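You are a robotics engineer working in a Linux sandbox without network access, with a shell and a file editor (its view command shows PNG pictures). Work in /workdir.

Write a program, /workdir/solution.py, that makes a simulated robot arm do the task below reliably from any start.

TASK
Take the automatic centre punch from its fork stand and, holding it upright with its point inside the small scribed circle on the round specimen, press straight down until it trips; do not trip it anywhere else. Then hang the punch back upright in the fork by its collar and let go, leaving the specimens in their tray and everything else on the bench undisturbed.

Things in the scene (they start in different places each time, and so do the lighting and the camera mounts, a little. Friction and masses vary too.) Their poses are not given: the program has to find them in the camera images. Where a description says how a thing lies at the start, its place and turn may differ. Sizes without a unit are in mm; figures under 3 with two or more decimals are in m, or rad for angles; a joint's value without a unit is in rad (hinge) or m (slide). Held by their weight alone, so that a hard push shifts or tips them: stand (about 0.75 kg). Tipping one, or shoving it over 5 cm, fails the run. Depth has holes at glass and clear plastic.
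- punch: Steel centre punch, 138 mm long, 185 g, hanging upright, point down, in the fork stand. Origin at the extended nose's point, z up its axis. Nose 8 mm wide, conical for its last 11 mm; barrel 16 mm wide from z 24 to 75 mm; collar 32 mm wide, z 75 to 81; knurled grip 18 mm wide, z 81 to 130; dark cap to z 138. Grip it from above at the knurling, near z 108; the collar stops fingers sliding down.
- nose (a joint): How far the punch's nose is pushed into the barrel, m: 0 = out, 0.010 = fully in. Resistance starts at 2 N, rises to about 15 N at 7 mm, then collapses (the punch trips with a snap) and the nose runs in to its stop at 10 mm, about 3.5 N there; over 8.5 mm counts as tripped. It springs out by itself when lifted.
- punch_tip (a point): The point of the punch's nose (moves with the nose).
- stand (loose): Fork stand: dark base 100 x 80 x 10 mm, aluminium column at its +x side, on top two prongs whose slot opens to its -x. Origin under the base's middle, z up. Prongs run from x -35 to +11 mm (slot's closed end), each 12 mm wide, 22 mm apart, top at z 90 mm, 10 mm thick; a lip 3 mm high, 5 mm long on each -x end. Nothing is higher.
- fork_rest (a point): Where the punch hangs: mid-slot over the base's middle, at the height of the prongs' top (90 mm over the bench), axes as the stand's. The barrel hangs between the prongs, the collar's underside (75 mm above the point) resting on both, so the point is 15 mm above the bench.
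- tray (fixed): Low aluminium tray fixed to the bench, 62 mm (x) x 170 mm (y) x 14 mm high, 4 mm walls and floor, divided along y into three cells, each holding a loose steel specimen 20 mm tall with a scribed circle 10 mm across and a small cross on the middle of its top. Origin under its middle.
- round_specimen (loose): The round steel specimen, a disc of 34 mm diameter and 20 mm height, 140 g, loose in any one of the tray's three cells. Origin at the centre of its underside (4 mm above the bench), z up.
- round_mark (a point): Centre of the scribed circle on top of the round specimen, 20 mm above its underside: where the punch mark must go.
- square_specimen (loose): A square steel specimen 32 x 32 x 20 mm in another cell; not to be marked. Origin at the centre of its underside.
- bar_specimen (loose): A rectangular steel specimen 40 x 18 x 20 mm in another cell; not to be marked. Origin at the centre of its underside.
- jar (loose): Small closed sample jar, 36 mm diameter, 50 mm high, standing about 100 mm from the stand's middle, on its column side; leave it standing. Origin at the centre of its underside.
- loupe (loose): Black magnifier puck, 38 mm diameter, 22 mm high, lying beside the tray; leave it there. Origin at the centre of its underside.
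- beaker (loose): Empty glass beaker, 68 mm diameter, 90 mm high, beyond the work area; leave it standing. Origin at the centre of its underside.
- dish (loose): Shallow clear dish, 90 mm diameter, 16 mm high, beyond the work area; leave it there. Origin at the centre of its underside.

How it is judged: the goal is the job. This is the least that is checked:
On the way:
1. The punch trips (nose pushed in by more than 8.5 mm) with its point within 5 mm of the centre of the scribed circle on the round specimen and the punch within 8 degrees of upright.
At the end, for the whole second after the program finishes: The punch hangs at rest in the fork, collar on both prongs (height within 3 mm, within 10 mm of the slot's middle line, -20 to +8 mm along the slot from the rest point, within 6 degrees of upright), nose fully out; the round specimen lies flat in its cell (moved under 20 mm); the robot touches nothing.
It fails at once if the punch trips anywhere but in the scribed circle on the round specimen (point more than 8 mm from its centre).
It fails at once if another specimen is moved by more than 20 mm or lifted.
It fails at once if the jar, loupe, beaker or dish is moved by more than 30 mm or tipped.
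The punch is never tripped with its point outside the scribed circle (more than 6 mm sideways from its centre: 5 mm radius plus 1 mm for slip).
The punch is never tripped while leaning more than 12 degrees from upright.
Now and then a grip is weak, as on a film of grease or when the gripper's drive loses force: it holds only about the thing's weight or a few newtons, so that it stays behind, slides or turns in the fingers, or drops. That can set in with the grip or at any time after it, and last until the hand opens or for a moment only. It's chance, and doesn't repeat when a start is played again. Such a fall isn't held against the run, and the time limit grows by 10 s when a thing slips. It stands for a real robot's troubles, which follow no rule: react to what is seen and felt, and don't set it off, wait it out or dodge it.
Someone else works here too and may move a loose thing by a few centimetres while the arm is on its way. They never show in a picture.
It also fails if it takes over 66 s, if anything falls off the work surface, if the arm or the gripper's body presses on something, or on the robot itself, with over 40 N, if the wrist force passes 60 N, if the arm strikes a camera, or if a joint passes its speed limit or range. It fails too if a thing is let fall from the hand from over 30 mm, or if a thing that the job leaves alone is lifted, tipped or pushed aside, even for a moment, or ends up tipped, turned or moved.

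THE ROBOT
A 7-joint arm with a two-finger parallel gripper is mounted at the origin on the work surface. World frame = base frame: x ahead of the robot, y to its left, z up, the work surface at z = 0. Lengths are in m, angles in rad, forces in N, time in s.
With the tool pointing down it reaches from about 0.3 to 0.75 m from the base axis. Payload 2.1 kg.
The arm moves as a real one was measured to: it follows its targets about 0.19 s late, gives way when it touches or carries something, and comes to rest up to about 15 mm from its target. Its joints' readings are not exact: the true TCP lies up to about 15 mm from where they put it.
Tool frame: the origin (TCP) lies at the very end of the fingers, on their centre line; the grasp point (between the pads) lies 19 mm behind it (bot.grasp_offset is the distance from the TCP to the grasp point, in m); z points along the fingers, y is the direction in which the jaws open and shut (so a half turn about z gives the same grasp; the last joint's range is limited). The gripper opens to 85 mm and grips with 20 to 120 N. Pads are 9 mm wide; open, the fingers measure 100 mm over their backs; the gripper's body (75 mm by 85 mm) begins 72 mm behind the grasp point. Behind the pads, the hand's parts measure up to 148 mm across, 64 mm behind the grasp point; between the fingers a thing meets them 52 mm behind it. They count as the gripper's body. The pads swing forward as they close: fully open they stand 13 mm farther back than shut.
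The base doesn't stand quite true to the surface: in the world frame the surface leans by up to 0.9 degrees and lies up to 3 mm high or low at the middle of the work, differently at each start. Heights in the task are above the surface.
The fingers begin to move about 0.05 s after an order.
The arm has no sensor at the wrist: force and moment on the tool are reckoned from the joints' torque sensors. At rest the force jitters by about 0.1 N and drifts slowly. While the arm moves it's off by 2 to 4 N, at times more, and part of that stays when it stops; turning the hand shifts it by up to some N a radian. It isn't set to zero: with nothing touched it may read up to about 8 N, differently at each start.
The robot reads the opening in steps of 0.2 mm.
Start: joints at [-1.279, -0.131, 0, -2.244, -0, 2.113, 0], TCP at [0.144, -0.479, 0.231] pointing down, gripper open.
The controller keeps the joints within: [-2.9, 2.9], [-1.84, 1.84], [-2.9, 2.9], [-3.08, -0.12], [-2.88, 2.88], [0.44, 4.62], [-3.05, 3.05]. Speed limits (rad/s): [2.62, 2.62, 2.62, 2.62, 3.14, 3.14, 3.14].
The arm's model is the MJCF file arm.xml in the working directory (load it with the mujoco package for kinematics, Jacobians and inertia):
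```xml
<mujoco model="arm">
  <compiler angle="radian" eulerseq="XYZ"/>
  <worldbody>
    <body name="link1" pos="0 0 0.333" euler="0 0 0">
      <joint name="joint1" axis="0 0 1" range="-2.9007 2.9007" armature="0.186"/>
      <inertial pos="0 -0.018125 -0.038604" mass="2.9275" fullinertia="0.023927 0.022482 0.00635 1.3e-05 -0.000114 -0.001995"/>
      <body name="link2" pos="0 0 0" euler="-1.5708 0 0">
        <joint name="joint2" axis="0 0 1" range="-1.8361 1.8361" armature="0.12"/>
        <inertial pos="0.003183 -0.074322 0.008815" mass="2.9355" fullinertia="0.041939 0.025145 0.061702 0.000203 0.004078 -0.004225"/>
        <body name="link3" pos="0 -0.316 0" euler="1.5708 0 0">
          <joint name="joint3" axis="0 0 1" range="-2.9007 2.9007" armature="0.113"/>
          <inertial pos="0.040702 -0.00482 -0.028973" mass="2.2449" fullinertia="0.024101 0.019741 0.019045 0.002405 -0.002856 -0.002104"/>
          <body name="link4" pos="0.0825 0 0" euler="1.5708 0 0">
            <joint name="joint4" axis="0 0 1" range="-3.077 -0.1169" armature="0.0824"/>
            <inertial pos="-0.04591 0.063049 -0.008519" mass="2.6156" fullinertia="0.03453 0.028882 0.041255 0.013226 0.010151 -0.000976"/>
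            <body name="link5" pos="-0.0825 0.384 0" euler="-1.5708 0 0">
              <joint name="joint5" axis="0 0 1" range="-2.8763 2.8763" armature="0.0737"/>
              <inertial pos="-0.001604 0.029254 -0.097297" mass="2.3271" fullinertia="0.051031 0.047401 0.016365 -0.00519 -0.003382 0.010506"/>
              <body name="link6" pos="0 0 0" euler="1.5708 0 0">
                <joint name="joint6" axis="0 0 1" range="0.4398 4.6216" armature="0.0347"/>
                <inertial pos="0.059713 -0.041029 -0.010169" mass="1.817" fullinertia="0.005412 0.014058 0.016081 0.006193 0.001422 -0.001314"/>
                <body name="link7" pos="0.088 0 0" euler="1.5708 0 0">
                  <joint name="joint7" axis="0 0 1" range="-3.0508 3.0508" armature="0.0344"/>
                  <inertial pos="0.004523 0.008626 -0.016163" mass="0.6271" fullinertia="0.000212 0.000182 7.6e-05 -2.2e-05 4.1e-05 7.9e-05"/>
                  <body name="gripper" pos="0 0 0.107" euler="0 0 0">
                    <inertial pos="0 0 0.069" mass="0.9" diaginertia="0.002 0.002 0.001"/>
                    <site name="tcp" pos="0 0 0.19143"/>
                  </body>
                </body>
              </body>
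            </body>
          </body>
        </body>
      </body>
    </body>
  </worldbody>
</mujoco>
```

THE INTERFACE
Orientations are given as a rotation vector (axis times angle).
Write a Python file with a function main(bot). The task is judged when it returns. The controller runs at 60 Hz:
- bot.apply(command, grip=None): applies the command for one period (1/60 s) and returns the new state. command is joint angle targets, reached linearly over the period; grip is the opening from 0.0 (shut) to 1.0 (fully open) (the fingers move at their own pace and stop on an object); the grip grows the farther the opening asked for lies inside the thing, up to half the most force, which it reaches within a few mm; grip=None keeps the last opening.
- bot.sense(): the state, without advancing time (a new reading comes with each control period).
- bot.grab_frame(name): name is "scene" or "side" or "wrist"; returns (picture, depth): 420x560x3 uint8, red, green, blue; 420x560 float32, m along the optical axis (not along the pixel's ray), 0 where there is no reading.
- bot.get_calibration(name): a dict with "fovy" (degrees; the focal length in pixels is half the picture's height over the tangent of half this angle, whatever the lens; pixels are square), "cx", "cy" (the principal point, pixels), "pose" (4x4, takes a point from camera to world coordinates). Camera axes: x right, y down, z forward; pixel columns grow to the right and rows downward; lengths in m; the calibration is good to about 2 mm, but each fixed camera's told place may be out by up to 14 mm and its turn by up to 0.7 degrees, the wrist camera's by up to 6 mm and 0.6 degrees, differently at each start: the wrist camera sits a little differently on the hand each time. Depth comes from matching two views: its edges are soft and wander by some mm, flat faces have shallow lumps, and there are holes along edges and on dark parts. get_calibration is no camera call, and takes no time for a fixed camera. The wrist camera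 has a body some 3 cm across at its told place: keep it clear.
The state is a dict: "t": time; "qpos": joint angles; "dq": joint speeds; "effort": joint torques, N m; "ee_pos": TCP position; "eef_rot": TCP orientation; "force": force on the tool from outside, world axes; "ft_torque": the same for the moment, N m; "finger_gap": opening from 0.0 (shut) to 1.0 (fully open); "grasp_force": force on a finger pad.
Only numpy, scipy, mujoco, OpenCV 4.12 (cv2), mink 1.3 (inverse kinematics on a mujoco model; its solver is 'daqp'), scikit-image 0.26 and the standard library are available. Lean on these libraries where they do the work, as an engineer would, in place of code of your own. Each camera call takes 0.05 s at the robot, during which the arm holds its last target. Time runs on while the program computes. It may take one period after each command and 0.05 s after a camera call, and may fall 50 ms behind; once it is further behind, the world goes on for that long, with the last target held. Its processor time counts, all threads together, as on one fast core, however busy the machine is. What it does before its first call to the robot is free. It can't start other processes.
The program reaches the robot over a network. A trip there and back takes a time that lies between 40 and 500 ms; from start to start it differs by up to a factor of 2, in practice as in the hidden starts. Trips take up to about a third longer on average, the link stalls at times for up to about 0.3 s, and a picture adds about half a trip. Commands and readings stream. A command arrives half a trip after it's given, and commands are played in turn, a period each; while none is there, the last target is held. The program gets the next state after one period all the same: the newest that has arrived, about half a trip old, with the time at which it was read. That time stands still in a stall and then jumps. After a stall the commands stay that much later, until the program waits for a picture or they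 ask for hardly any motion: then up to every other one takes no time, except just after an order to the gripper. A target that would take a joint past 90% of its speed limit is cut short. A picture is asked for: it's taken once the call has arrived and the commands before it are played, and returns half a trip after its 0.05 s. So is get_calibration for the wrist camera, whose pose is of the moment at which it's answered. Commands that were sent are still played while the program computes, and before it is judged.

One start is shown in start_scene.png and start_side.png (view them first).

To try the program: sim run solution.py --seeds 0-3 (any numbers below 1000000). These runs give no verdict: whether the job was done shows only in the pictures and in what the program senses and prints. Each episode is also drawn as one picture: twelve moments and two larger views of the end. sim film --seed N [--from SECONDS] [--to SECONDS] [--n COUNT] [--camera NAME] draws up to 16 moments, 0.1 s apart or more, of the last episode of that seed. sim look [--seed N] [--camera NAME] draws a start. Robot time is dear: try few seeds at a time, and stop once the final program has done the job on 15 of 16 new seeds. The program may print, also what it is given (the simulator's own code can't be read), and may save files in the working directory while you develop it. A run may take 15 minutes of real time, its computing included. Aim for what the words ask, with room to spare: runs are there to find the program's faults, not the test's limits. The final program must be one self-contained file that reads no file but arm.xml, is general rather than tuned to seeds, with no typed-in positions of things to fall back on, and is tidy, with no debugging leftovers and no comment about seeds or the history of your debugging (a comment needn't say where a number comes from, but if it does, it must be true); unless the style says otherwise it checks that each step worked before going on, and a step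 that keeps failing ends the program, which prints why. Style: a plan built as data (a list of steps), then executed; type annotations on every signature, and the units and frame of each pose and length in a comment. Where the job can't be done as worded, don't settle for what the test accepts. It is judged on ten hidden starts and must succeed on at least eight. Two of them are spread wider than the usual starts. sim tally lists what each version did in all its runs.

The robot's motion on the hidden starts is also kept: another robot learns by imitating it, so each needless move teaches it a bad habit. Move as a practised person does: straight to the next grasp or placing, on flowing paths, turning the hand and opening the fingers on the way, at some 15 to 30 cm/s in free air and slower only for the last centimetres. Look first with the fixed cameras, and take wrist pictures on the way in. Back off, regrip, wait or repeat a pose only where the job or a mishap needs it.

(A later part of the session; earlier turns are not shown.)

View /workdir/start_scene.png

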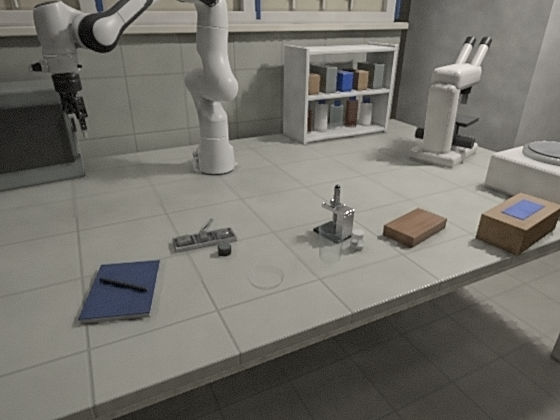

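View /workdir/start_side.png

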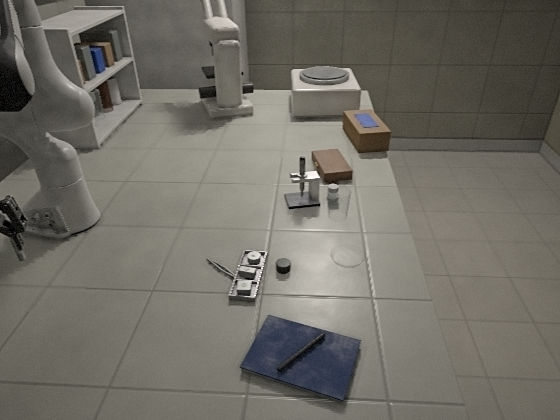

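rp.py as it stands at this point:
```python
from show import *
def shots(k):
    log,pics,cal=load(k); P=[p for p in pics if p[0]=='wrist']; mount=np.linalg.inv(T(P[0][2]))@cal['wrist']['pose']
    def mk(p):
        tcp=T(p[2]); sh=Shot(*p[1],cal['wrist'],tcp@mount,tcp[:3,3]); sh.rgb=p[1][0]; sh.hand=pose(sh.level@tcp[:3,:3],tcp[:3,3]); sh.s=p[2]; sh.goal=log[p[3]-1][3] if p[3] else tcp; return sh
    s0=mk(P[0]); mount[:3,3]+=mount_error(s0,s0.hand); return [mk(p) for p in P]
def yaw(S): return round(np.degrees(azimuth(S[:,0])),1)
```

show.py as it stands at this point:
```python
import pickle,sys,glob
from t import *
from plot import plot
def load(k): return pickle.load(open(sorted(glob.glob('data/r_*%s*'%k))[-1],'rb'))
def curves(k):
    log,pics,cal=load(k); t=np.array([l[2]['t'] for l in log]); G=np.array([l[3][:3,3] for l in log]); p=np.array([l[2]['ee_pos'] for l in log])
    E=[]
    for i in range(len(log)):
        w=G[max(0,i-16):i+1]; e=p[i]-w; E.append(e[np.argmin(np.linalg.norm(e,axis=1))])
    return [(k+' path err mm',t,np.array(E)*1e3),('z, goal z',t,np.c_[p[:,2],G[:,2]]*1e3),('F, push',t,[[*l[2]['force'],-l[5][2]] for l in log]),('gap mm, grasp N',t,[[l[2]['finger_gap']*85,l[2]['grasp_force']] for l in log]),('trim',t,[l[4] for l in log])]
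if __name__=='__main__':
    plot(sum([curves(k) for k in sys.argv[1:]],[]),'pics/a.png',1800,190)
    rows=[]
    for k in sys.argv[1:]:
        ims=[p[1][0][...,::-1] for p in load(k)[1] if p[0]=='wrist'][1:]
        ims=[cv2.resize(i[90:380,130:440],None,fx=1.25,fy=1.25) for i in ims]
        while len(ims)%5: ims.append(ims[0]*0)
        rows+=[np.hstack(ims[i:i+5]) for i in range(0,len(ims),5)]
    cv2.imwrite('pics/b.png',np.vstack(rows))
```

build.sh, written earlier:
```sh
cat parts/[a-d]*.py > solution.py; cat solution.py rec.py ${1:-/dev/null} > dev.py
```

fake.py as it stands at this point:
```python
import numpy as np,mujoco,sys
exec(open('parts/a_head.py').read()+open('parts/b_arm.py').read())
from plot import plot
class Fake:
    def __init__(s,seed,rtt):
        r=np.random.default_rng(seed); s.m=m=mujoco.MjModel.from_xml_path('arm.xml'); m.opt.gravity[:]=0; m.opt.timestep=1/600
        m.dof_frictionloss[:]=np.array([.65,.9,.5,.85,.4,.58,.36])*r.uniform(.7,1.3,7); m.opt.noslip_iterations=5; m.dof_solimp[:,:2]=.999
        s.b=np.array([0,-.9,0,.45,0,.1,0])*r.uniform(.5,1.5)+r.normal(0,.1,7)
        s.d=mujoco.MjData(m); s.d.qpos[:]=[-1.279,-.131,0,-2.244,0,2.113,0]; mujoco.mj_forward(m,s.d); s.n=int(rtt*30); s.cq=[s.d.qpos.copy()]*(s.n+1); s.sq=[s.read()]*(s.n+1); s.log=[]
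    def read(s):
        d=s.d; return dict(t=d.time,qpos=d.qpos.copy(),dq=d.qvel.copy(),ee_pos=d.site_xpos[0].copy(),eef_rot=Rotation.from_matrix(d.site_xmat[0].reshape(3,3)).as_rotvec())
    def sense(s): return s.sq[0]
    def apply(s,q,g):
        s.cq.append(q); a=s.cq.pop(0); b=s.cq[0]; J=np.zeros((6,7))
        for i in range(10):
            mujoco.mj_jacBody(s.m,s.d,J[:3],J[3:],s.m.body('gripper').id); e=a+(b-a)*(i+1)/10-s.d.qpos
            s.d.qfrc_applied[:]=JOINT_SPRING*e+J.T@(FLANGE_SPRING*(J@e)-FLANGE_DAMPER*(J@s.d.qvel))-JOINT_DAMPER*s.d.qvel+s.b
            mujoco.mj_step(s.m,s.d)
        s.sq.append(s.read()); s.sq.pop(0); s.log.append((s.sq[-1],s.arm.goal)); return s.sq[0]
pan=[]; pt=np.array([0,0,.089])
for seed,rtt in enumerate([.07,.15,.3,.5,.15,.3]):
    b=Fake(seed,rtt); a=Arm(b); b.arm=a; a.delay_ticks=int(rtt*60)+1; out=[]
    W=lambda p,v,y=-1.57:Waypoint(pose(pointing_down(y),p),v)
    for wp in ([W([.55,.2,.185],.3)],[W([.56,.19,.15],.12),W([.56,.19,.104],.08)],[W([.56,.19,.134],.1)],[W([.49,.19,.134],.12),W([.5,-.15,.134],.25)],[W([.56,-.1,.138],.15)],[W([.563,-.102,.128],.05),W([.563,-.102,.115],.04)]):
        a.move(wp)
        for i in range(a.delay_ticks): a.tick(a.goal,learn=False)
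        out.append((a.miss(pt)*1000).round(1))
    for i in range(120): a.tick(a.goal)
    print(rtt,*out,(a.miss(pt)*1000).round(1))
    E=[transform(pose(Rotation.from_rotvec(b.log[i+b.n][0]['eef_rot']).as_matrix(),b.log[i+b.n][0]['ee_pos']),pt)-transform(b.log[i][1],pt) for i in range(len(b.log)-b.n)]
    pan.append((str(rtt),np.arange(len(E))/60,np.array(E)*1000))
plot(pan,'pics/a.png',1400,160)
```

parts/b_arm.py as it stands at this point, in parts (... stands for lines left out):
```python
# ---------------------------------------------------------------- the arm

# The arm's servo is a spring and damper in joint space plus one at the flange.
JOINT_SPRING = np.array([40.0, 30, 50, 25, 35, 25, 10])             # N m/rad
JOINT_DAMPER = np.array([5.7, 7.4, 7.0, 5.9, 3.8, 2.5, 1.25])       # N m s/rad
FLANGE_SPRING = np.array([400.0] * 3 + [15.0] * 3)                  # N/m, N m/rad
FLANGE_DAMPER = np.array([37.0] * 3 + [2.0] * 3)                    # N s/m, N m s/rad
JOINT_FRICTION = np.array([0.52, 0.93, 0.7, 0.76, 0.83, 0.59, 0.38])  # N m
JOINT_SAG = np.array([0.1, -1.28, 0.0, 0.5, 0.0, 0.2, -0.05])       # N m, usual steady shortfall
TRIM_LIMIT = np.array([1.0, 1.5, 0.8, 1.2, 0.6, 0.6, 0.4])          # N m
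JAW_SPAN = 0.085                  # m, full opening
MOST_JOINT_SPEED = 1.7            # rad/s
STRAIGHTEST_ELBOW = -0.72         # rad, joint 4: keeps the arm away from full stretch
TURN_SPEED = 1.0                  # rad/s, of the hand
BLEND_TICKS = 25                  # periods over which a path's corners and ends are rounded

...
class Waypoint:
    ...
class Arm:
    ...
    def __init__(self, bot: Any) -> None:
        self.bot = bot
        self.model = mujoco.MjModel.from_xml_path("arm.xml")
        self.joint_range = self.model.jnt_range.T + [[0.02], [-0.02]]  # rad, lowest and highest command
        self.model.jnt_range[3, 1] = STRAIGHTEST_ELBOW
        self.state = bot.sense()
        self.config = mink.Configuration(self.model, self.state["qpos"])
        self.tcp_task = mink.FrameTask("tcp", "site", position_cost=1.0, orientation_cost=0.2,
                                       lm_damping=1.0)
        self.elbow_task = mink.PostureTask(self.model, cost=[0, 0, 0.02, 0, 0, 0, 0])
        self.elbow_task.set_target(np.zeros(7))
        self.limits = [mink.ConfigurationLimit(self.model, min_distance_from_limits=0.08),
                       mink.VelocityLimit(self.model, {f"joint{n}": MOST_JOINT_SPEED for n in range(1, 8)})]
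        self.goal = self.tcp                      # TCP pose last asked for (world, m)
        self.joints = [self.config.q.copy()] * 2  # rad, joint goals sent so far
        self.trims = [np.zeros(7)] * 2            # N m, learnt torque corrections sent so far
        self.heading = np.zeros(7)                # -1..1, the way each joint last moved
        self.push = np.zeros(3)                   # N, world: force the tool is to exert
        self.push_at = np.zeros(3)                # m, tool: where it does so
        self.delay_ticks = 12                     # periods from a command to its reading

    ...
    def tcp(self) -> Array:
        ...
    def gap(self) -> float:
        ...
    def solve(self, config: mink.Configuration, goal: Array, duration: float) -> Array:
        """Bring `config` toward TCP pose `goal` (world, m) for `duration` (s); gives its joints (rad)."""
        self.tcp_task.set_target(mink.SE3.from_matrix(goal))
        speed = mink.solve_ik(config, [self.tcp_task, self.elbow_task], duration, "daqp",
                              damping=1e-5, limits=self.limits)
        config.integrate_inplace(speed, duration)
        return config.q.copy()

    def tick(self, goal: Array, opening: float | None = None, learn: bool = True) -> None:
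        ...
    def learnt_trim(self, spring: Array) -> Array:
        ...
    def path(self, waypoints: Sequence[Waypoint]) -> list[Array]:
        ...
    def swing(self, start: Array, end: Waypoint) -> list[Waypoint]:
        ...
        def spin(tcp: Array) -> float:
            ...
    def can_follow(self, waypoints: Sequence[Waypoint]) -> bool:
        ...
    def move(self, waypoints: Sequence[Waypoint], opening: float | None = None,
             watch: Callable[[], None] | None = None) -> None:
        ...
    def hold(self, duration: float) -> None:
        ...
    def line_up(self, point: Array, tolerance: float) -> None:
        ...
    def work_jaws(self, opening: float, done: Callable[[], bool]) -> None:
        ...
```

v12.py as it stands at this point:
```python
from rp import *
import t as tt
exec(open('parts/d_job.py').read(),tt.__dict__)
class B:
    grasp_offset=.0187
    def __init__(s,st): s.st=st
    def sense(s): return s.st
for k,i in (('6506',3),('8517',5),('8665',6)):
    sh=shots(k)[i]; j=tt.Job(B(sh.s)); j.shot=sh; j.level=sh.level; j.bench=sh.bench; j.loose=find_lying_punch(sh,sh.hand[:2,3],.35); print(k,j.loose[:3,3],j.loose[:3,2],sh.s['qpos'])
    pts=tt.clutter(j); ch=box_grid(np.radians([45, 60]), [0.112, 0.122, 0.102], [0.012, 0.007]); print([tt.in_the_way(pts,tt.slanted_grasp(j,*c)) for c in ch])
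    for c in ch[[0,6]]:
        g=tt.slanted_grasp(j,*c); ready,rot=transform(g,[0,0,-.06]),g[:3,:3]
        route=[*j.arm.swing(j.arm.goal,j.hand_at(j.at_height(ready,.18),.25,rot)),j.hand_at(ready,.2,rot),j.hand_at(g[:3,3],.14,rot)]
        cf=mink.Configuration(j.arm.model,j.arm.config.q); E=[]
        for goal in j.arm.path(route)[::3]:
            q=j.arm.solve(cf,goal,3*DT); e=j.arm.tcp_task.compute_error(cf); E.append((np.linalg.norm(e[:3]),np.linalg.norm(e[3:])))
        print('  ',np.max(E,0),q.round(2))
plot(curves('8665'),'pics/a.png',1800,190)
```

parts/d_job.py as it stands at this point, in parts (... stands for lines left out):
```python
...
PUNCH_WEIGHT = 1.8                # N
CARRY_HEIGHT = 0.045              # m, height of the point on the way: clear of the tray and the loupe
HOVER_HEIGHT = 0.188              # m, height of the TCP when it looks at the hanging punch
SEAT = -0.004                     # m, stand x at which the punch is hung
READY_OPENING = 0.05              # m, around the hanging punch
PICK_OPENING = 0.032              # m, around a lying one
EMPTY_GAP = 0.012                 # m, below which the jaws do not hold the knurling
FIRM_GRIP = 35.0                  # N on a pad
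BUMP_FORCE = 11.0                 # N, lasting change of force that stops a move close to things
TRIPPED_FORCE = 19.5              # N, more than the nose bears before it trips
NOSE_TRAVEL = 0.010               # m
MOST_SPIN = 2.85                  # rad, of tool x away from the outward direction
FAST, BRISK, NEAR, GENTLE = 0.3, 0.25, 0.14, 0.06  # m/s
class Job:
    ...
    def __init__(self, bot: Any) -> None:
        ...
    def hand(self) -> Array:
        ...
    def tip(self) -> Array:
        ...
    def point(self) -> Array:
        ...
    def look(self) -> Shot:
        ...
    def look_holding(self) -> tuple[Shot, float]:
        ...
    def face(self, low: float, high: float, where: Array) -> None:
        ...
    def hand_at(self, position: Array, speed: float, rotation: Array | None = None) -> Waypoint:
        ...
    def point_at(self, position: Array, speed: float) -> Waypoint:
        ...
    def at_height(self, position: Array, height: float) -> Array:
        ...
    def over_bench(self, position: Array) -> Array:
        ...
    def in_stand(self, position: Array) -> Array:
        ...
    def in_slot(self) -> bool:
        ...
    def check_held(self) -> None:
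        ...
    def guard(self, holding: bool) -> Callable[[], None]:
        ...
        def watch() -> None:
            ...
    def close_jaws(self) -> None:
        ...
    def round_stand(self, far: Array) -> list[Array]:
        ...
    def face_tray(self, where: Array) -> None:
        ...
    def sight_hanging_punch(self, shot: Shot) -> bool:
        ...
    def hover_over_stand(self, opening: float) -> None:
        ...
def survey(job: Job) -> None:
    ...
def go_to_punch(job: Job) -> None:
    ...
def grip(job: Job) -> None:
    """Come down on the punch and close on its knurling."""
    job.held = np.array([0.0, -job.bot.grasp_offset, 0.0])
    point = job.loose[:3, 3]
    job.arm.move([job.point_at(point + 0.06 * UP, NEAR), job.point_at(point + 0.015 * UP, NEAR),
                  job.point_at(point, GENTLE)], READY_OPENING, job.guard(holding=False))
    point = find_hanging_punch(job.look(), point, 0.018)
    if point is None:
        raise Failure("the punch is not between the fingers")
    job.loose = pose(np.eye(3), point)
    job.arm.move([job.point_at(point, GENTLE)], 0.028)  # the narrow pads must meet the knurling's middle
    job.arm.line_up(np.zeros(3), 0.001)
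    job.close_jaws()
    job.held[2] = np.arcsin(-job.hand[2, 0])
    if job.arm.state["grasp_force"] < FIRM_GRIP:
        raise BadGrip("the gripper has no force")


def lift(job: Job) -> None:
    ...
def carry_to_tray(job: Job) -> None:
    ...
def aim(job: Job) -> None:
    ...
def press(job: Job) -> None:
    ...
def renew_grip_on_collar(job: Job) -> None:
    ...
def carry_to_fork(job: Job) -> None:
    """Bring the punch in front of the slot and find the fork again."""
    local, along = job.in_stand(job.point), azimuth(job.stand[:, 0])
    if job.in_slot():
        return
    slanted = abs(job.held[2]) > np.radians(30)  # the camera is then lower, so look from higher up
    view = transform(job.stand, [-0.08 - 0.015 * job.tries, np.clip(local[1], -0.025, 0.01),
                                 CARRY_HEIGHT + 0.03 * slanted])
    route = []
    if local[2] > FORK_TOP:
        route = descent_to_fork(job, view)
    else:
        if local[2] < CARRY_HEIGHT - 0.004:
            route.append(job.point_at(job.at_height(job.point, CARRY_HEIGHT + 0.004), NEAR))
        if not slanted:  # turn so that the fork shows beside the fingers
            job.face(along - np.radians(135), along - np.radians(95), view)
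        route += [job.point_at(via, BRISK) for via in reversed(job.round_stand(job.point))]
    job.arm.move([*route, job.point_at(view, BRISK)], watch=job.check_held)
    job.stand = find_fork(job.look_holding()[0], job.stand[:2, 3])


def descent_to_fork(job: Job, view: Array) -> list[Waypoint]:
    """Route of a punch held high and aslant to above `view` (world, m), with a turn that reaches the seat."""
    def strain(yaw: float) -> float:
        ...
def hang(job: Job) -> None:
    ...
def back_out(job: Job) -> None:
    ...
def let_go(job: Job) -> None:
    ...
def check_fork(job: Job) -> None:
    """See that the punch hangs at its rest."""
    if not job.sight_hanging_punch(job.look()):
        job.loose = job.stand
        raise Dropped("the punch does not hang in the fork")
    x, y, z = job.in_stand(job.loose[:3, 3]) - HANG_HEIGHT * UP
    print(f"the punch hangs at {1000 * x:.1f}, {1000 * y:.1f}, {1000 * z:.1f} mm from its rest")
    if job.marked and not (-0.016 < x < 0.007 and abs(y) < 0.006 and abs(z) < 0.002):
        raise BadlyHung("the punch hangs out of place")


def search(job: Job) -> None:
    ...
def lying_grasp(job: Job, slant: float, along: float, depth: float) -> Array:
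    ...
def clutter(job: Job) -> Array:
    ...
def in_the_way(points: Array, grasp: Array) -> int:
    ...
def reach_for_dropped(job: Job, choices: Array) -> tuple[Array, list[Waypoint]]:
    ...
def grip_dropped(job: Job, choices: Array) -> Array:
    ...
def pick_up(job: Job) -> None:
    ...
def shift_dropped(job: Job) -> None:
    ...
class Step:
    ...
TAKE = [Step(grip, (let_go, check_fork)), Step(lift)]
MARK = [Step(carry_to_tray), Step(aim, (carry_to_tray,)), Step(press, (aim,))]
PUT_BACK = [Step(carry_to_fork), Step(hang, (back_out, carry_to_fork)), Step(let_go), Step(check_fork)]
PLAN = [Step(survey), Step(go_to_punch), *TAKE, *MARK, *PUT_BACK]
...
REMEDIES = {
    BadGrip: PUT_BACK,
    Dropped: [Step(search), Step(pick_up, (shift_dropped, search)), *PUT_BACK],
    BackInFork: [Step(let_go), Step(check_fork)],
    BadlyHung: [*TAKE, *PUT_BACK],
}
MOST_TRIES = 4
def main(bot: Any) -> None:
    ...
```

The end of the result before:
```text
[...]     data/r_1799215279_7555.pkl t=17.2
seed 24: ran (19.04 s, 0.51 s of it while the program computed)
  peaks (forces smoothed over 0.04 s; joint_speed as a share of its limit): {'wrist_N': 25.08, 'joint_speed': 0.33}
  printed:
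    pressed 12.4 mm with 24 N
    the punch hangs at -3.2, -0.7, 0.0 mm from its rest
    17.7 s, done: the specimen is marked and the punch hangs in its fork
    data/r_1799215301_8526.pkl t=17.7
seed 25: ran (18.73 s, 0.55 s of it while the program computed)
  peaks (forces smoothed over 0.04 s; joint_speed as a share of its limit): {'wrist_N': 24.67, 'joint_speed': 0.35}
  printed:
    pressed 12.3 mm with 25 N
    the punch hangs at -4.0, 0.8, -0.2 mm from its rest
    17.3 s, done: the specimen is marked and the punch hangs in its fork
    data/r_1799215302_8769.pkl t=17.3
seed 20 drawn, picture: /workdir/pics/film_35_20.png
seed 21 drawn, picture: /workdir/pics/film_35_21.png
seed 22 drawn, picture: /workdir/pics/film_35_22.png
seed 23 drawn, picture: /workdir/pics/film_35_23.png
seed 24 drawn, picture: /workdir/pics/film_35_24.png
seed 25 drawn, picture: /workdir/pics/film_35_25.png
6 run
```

```bash
cd /workdir; cat > v17.py <<'E'
from rp import *
for k in sys.argv[1:]:
    Sh=shots(k); log=load(k)[0]; pics=[p for p in load(k)[1] if p[0]=='wrist']; S0=find_fork(Sh[1],Sh[1].hand[:2,3]); I=np.linalg.inv(S0); o=[]
    for i in (1,2,3,len(Sh)-2,len(Sh)-1):
        sh=Sh[i]; S=find_fork(sh,S0[:2,3]); p=find_hanging_punch(sh,S0[:3,3],.02) if i in(1,2,len(Sh)-1) else None
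        o.append('F%s%s'%((transform(I,S[:3,3])[:2]*1e3).round(1),'' if p is None else ' P%s'%(transform(I,p)[:2]*1e3).round(1)))
    h=find_held_punch(Sh[3],Sh[3].hand,np.array([0,-.019,0])); h2=find_held_punch(Sh[-2],Sh[-2].hand,h)
    l=[l for l in log[pics[-2][3]:] if l[2]['grasp_force']>30][-1]; miss=I[:3,:3]@(transform(T(l[2]),[0,0,.01])-transform(l[3],[0,0,.01]))
    print(k,*o,'held',(h*[1e3,1e3,57.3]).round(1),(h2*[1e3,1e3,57.3]).round(1),'miss',(miss*1e3).round(1),'rel yaw %.0f'%(yaw(Sh[-2].hand)-yaw(S0)))
E
python v17.py 8174 8347 8848 7555 8526 8769
```

```text
8174 F[-0.2 -0.1] P[-3.8 -0.9] F[2.1 0.5] P[-1.9 -0.1] F[2.  0.7] F[1.1 0. ] F[0.5 0.2] P[-1.9 -1.2] held [ -1.2 -18.4  -0.1] [ -1.2 -18.4  -0.3] miss [ 1.6 -1.   3.3] rel yaw -121
8347 F[-0.2 -0.1] P[-3.  -0.6] F[-0.  2.] P[-2.3  1.2] F[-0.5  2.2] F[-1.   4.4] F[-0.9  1.7] P[-3.6  4.1] held [ -1.  -18.2  -1.1] [ -1.  -18.2  -1.2] miss [1.2 0.4 1.1] rel yaw -95
8848 F[-0.2 -0.1] P[-2.9 -0.2] F[2.1 0.5] P[-0.9 -0.2] F[2.5 0.7] F[1.4 2.3] F[0.4 0.1] P[-2.5  2.4] held [ -0.8 -17.6  -0.4] [ -0.8 -17.6  -0.1] miss [ 1.2 -0.5  2. ] rel yaw -131
7555 F[-0.1  0.1] P[-3.2 -0.9] F[2.3 1.3] P[-1.2  0.5] F[1.4 1.6] F[0.6 3.6] F[-0.4  1.2] P[-4.1  3.1] held [ -1.  -18.1  -0.4] [ -1.1 -18.1  -0.3] miss [0.4 0.1 3. ] rel yaw -98
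8526 F[-0.1  0.1] P[-1.6 -0.9] F[0.1 4. ] P[-1.2  3.3] F[0. 3.] F[-0.7  3.4] F[-1.2  1.4] P[-4.2  0.6] held [ -0.9 -18.4  -0.7] [ -1.1 -18.4  -0.9] miss [1.3 0.1 3.4] rel yaw -95
8769 F[-0.2  0.1] P[-5.2  0.1] F[0.4 1.1] P[-4.3  0.5] F[0.7 1.6] F[-0.1  2.4] F[-0.4  0.7] P[-4.6  1.6] held [ -1.2 -18.3  -0.2] [ -1.1 -18.3  -0.5] miss [ 0.4 -0.5  1.6] rel yaw -122
```

```bash
cd /workdir; cat > v18.py <<'E'
from rp import *
for k in sys.argv[1:]:
    Sh=shots(k); log=load(k)[0]; pics=[p for p in load(k)[1] if p[0]=='wrist']; a=Sh[2]; p=find_hanging_punch(a,a.hand[:3,3],.018)
    h=find_held_punch(a,a.hand,np.array([0,-.019,0])); L=log[pics[2][3]:pics[3][3]]; c=[i for i,l in enumerate(L) if l[2]['grasp_force']>5][0]
    def x(l): Tc=T(l[2]); Tc[:3,:3]=a.level@Tc[:3,:3]; return transform(np.linalg.inv(Tc),p+.108*UP)[0]*1e3
    print(k,'heldfit same pic %.1f'%(h[0]*1e3),c,np.array([x(l) for l in L[:c+1:4]]).round(1))
E
python v18.py 8174 8347 8848 7555 8526 8769
```

```text
8174 heldfit same pic -2.5 86 [-2.5 -2.5 -2.6 -2.6 -2.6 -2.3 -1.9 -1.5 -1.3 -1.2 -1.2 -1.3 -1.3 -1.3 -1.3 -1.3 -1.3 -1.3 -1.3 -1.3 -1.2 -1.1]
8347 heldfit same pic -1.5 42 [-1.4 -1.4 -1.4 -1.4 -1.4 -1.3 -1.1 -1.  -1.  -1.  -1. ]
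8848 heldfit same pic -1.3 65 [-1.3 -1.3 -1.3 -1.3 -1.3 -1.3 -1.2 -1.2 -1.2 -1.2 -0.8 -0.9 -0.8 -0.8 -0.9 -0.8 -0.8]
7555 heldfit same pic -1.4 52 [-1.5 -1.6 -1.6 -1.6 -1.5 -1.5 -1.3 -1.1 -1.1 -1.  -1.1 -1.  -1.  -1. ]
8526 heldfit same pic -4.2 82 [-4.2 -4.2 -4.2 -4.2 -4.2 -3.7 -2.9 -2.2 -1.9 -1.8 -1.8 -1.7 -1.7 -1.6 -1.5 -1.4 -1.4 -1.3 -1.3 -1.2 -1.1]
8769 heldfit same pic -0.8 38 [-0.8 -0.9 -0.9 -1.  -1.  -1.  -0.9 -0.9 -0.9 -0.9]
```

```bash
cd /workdir; cat > v19.py <<'E'
from rp import *
np.set_printoptions(precision=2)
for k in sys.argv[1:]:
    log=load(k)[0]; pics=[p for p in load(k)[1] if p[0]=='wrist']; L=log[pics[2][3]-30:pics[3][3]]; print(k)
    for l in L[:120:10]: print(((l[6]-l[2]['qpos'])*1e3).round(1),'h',l[7][[0,2,4]],'trim',l[4][[0,2,4]],'miss',((l[2]['ee_pos']-l[3][:3,3])*1e3).round(1))
E
python v19.py 8174 8526; python fr.py 8174 8347 8848 7555 8526 8769 2>/dev/null
```

View /workdir/pics/a.png

```text
8174
[ -6.4  34.6   7.7 -13.3  -2.4  49.    3.7] h [ 0.06 -1.   -1.  ] trim [ 0.18  0.71 -0.02] miss [-0.1 -1.1 18.3]
[-6.8 22.9  7.7 -6.8 -2.5 30.2  3.3] h [-0.79 -1.   -1.  ] trim [ 0.17  0.8  -0.03] miss [-0.  -0.6 11.4]
[-7.  12.4  7.7 -2.6 -1.8 14.9  2.4] h [-1. -1. -1.] trim [ 0.12  0.8  -0.04] miss [ 0.1 -0.4  5.9]
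[-5.8  2.6  7.7  0.8 -0.4  1.   1.5] h [-1.   -1.   -0.99] trim [ 0.06  0.8  -0.05] miss [ 0.5 -0.9  0.9]
[-5.7  3.7  7.7  2.5  1.9  1.2 -0.3] h [-1.   -0.99  1.  ] trim [ 0.09  0.8  -0.05] miss [ 0.1 -1.6  0.8]
[-5.8  4.9  7.7  4.9  5.   0.6 -3. ] h [-1.   -0.99  1.  ] trim [ 0.09  0.8  -0.06] miss [-0.4 -2.3  0.4]
[-5.9  2.9  7.7  2.1  2.2  0.5 -0.8] h [-1. -1.  1.] trim [ 0.08  0.8  -0.07] miss [ 0.3 -1.4  0.6]
[-5.9  2.2  7.7  1.4  2.   0.5 -0.6] h [-1. -1.  1.] trim [ 0.07  0.8  -0.07] miss [ 0.4 -1.2  0.5]
[-5.9  1.6  7.7  1.4  2.   0.5 -0.6] h [-1. -1.  1.] trim [ 0.06  0.8  -0.07] miss [ 0.3 -1.3  0.2]
[-5.9  1.1  7.7  1.4  2.   0.5 -0.6] h [-1. -1.  1.] trim [ 0.05  0.8  -0.05] miss [ 0.2 -1.4 -0. ]
[-5.8  0.8  7.7  1.2  2.   0.3 -0.4] h [-1. -1.  1.] trim [ 0.04  0.8  -0.02] miss [ 0.3 -1.4 -0.1]
[-5.7  0.6  7.7  0.8  1.5  0.2  0.1] h [-1. -1.  1.] trim [ 0.04  0.8  -0.01] miss [ 0.5 -1.2 -0. ]
8526
[ -3.2  37.2   4.2 -12.2  -0.6  49.1   1.2] h [ 1.   -1.   -0.91] trim [ 0.12  0.34 -0.03] miss [-0.9 -0.6 18.3]
[-3.2 22.5  4.3 -6.3 -0.6 29.   1.1] h [ 1.   -1.   -0.91] trim [ 0.12  0.39 -0.03] miss [-0.4 -0.5 10.6]
[-3.2  9.7  4.3 -2.9 -0.6 13.   1.1] h [ 1.  -1.  -0.9] trim [ 0.11  0.48 -0.04] miss [-0.  -0.5  4.6]
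[-3.2  1.2  4.3 -0.4 -0.6  1.2  1.1] h [ 1.  -1.  -0.9] trim [ 0.1   0.59 -0.05] miss [ 0.2 -0.4  0.6]
[-1.8  3.1  4.3  1.7  1.2  1.6  1.2] h [ 1.   -0.98  1.  ] trim [ 0.09  0.71 -0.06] miss [-0.3 -1.5  0.7]
[0.8 5.9 4.3 5.4 4.8 1.3 1.3] h [ 1.   -0.99  1.  ] trim [ 0.1   0.8  -0.06] miss [-1.1 -3.4  0.6]
[-0.9  2.6  4.3  1.6  2.6  1.   1.3] h [ 1. -1.  1.] trim [ 0.14  0.8  -0.05] miss [-0.1 -2.   0.5]
[-1.2  2.2  4.3  1.2  2.4  0.9  1.2] h [ 1. -1.  1.] trim [ 0.17  0.8  -0.03] miss [ 0.  -1.8  0.5]
[-1.5  1.9  4.3  1.3  2.1  0.8  0.9] h [ 1. -1.  1.] trim [ 0.21  0.8  -0.02] miss [-0.1 -1.6  0.3]
[-1.9  1.4  4.3  1.2  1.8  0.5  0.7] h [ 1. -1.  1.] trim [ 0.23  0.8  -0.  ] miss [-0.1 -1.5  0.1]
[-2.1  1.2  4.3  1.2  1.5  0.3  0.7] h [ 1. -1.  1.] trim [0.29 0.8  0.02] miss [-0.2 -1.3  0. ]
[-2.4  0.9  4.3  1.1  0.9  0.   0.7] h [ 1. -1.  1.] trim [0.29 0.8  0.02] miss [-0.1 -1.1  0. ]
8174 [0.29 0.15 0.17 0.15 0.16 0.15]
 fc [0.61 0.86 0.6  0.79 0.86 0.61 0.39]  b [ 0.24 -0.97  0.24  0.5   0.02  0.23 -0.05]
8347 [0.13 0.14 0.15 0.15 0.13 0.14]
 fc [0.57 0.93 0.31 0.83 0.86 0.6  0.39]  b [ 0.18 -1.16 -0.04  0.5  -0.    0.22 -0.05]
8848 [0.19 0.18 0.37 0.31 0.19 0.19]
 fc [0.66 0.83 0.62 0.85 0.86 0.58 0.39]  b [ 0.07 -1.15 -0.13  0.54  0.01  0.22 -0.05]
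7555 [0.15 0.16 0.17 0.35 0.16]
 fc [0.42 1.08 0.4  0.76 0.86 0.58 0.37]  b [ 0.09 -1.3  -0.32  0.55 -0.01  0.18 -0.06]
8526 [0.13 0.14 0.15 0.14 0.14 0.14]
 fc [0.68 0.9  0.58 0.76 0.87 0.59 0.39]  b [ 0.21 -1.02  0.01  0.39  0.02  0.2  -0.05]
8769 [0.15 0.15 0.15 0.17 0.15 0.15]
 fc [0.64 0.84 0.34 0.81 0.85 0.57 0.39]  b [ 0.1  -1.03 -0.26  0.49  0.03  0.22 -0.05]
```

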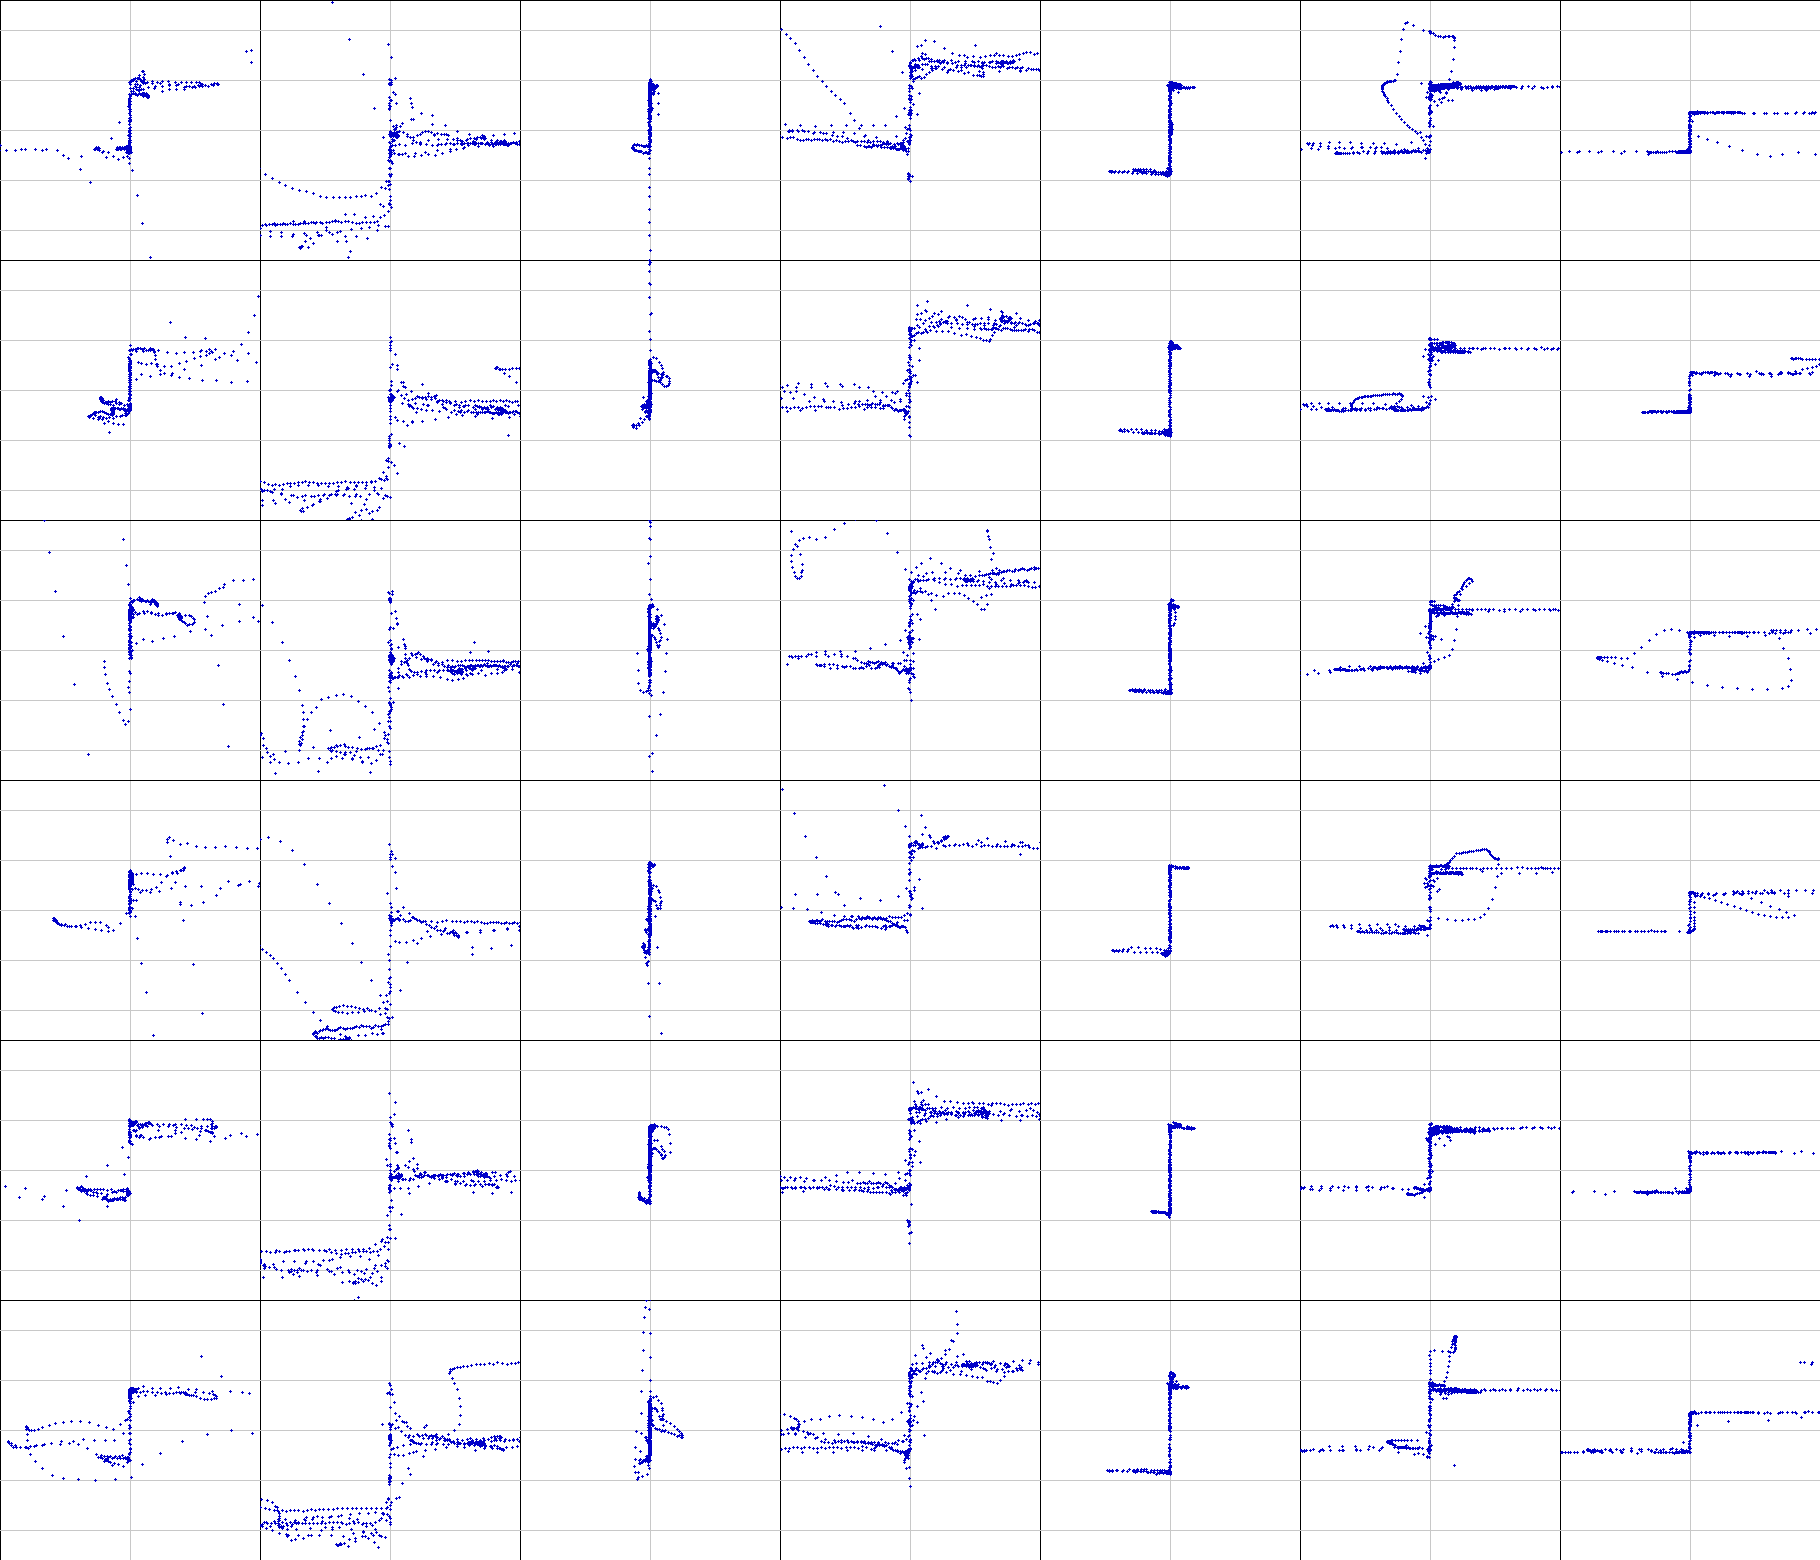

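```bash
cd /workdir; python - <<'E'
def sub(s,a,b):
    assert a in s,a
    return s.replace(a,b)
s=open('parts/b_arm.py').read()
s=sub(s,"JOINT_FRICTION = np.array([0.52, 0.93, 0.7, 0.76, 0.83, 0.59, 0.38])  # N m","# Joint 3 is not needed: it is left wherever its friction holds it, so it gets no help.\nJOINT_FRICTION = np.array([0.6, 0.92, 0.0, 0.78, 0.85, 0.59, 0.38])  # N m")
s=sub(s,"[0.1, -1.28, 0.0, 0.5, 0.0, 0.2, -0.05]","[0.15, -1.2, 0.0, 0.5, 0.0, 0.21, -0.05]")
s=sub(s,"[1.0, 1.5, 0.8, 1.2, 0.6, 0.6, 0.4]","[1.0, 1.5, 0.0, 1.2, 0.6, 0.6, 0.4]")
s=sub(s,"cost=[0, 0, 0.02, 0, 0, 0, 0])\n        self.elbow_task.set_target(np.zeros(7))\n","cost=[0, 0, 0.3, 0, 0, 0, 0])\n")
s=sub(s,"        self.tcp_task.set_target(mink.SE3.from_matrix(goal))\n","        self.tcp_task.set_target(mink.SE3.from_matrix(goal))\n        self.elbow_task.set_target(self.state[\"qpos\"])\n")
open('parts/b_arm.py','w').write(s)
s=open('parts/d_job.py').read()
s=sub(s,'''    job.loose = pose(np.eye(3), point)
    job.arm.move''','''    job.stand[:3, 3] += point - job.loose[:3, 3]
    job.loose = pose(np.eye(3), point)
    job.arm.move''')
s=sub(s,'''    job.stand = find_fork(job.look_holding()[0], job.stand[:2, 3])
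''','''    stand = find_fork(job.look_holding()[0], job.stand[:2, 3])
    # If the stand has not moved, its pose as seen from the grip is the more exact one.
    shift = np.linalg.norm(stand[:3, 3] - job.stand[:3, 3])
    if slanted or shift > 0.005 or abs(wrap(azimuth(stand[:, 0]) - along)) > np.radians(4):
        job.stand = stand
''')
s=sub(s,"        job.loose = job.stand\n","        job.loose = job.stand.copy()\n")
open('parts/d_job.py','w').write(s)
E
sh build.sh; sim run dev.py --seeds 21-24 | tee out.txt | grep -v drawn; K=$(grep -o '_[0-9]*.pkl' out.txt | tr -d '_.pkl'); python v17.py $K; python v18.py $K; python show.py $(echo $K | cut -d' ' -f1,2)
```

View /workdir/pics/a.png

```text
seed 21: ran (18.87 s, 0.53 s of it while the program computed)
  peaks (forces smoothed over 0.04 s; joint_speed as a share of its limit): {'wrist_N': 23.98, 'joint_speed': 0.37}
  printed:
    pressed 13.3 mm with 23 N
    the punch hangs at -1.1, 0.6, -0.6 mm from its rest
    17.4 s, done: the specimen is marked and the punch hangs in its fork
    data/r_1799215393_8347.pkl t=17.4
seed 22: ran (20.32 s, 0.49 s of it while the program computed)
  peaks (forces smoothed over 0.04 s; joint_speed as a share of its limit): {'wrist_N': 24.98, 'joint_speed': 0.32}
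  printed:
    pressed 12.6 mm with 21 N
    the punch hangs at -2.9, -0.5, -0.2 mm from its rest
    18.9 s, done: the specimen is marked and the punch hangs in its fork
    data/r_1799215395_8848.pkl t=18.9
seed 23: ran (18.51 s, 0.58 s of it while the program computed)
  peaks (forces smoothed over 0.04 s; joint_speed as a share of its limit): {'wrist_N': 24.76, 'joint_speed': 0.33}
  printed:
    pressed 12.8 mm with 23 N
    the punch hangs at -2.4, 0.5, -0.4 mm from its rest
    17.1 s, done: the specimen is marked and the punch hangs in its fork
    data/r_1799215394_7555.pkl t=17.1
seed 24: ran (18.41 s, 0.5 s of it while the program computed)
  peaks (forces smoothed over 0.04 s; joint_speed as a share of its limit): {'wrist_N': 25.23, 'joint_speed': 0.33}
  printed:
    pressed 12.4 mm with 24 N
    the punch hangs at -1.0, 1.1, -0.2 mm from its rest
    17.0 s, done: the specimen is marked and the punch hangs in its fork
    data/r_1799215393_8526.pkl t=17.0
4 run
8347 F[0.1 0. ] P[-2.6 -0.5] F[0.1 1.6] P[-1.7  0.6] F[0.6 2. ] F[-0.9  3.3] F[-0.3  0.5] P[-1.7  1.3] held [ -0.  -17.7  -1.2] [  0.1 -17.8  -1.2] miss [1.4 0.6 1.5] rel yaw -95
8848 F[ 0.2 -0.1] P[-2.5 -0.1] F[2.  0.2] P[-1.2 -0.6] F[2.1 0.4] F[0.9 1.5] F[0.3 0.1] P[-2.4 -0.6] held [ -0.4 -17.5  -0.2] [ -0.4 -17.5  -0.5] miss [ 0.9 -0.6  1.9] rel yaw -131
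7555 F[-0.1 -0. ] P[-3.4 -1. ] F[1.9 0.7] P[-1.6  0.1] F[1.6 0.7] F[1. 2.] F[-0.4  0.1] P[-2.9  0.6] held [ -0.1 -17.9  -0.5] [ -0. -18.   0.] miss [0.7 0.1 2. ] rel yaw -98
8526 F[0. 0.] P[-2.3 -0.9] F[-0.7  3.6] P[-0.6  3.1] F[-0.4  2.5] F[-0.9  3.8] F[-0.5  0.4] P[-1.9  1.7] held [ -0.9 -18.2  -0.9] [ -0.8 -18.3  -0.3] miss [1.4 0.5 1.9] rel yaw -95
8347 heldfit same pic -0.5 37 [-0.4 -0.4 -0.4 -0.4 -0.4 -0.3 -0.   0.1  0.1  0.1]
8848 heldfit same pic -0.5 65 [-0.4 -0.4 -0.4 -0.4 -0.4 -0.4 -0.4 -0.4 -0.4 -0.5 -0.5 -0.5 -0.5 -0.4 -0.4 -0.4 -0.3]
7555 heldfit same pic -0.9 39 [-0.8 -0.8 -0.8 -0.8 -0.8 -0.7 -0.5 -0.3 -0.2 -0.2]
8526 heldfit same pic -3.2 44 [-3.  -3.  -3.  -3.  -3.  -2.6 -1.8 -1.2 -0.9 -0.9 -0.9 -0.8]
```

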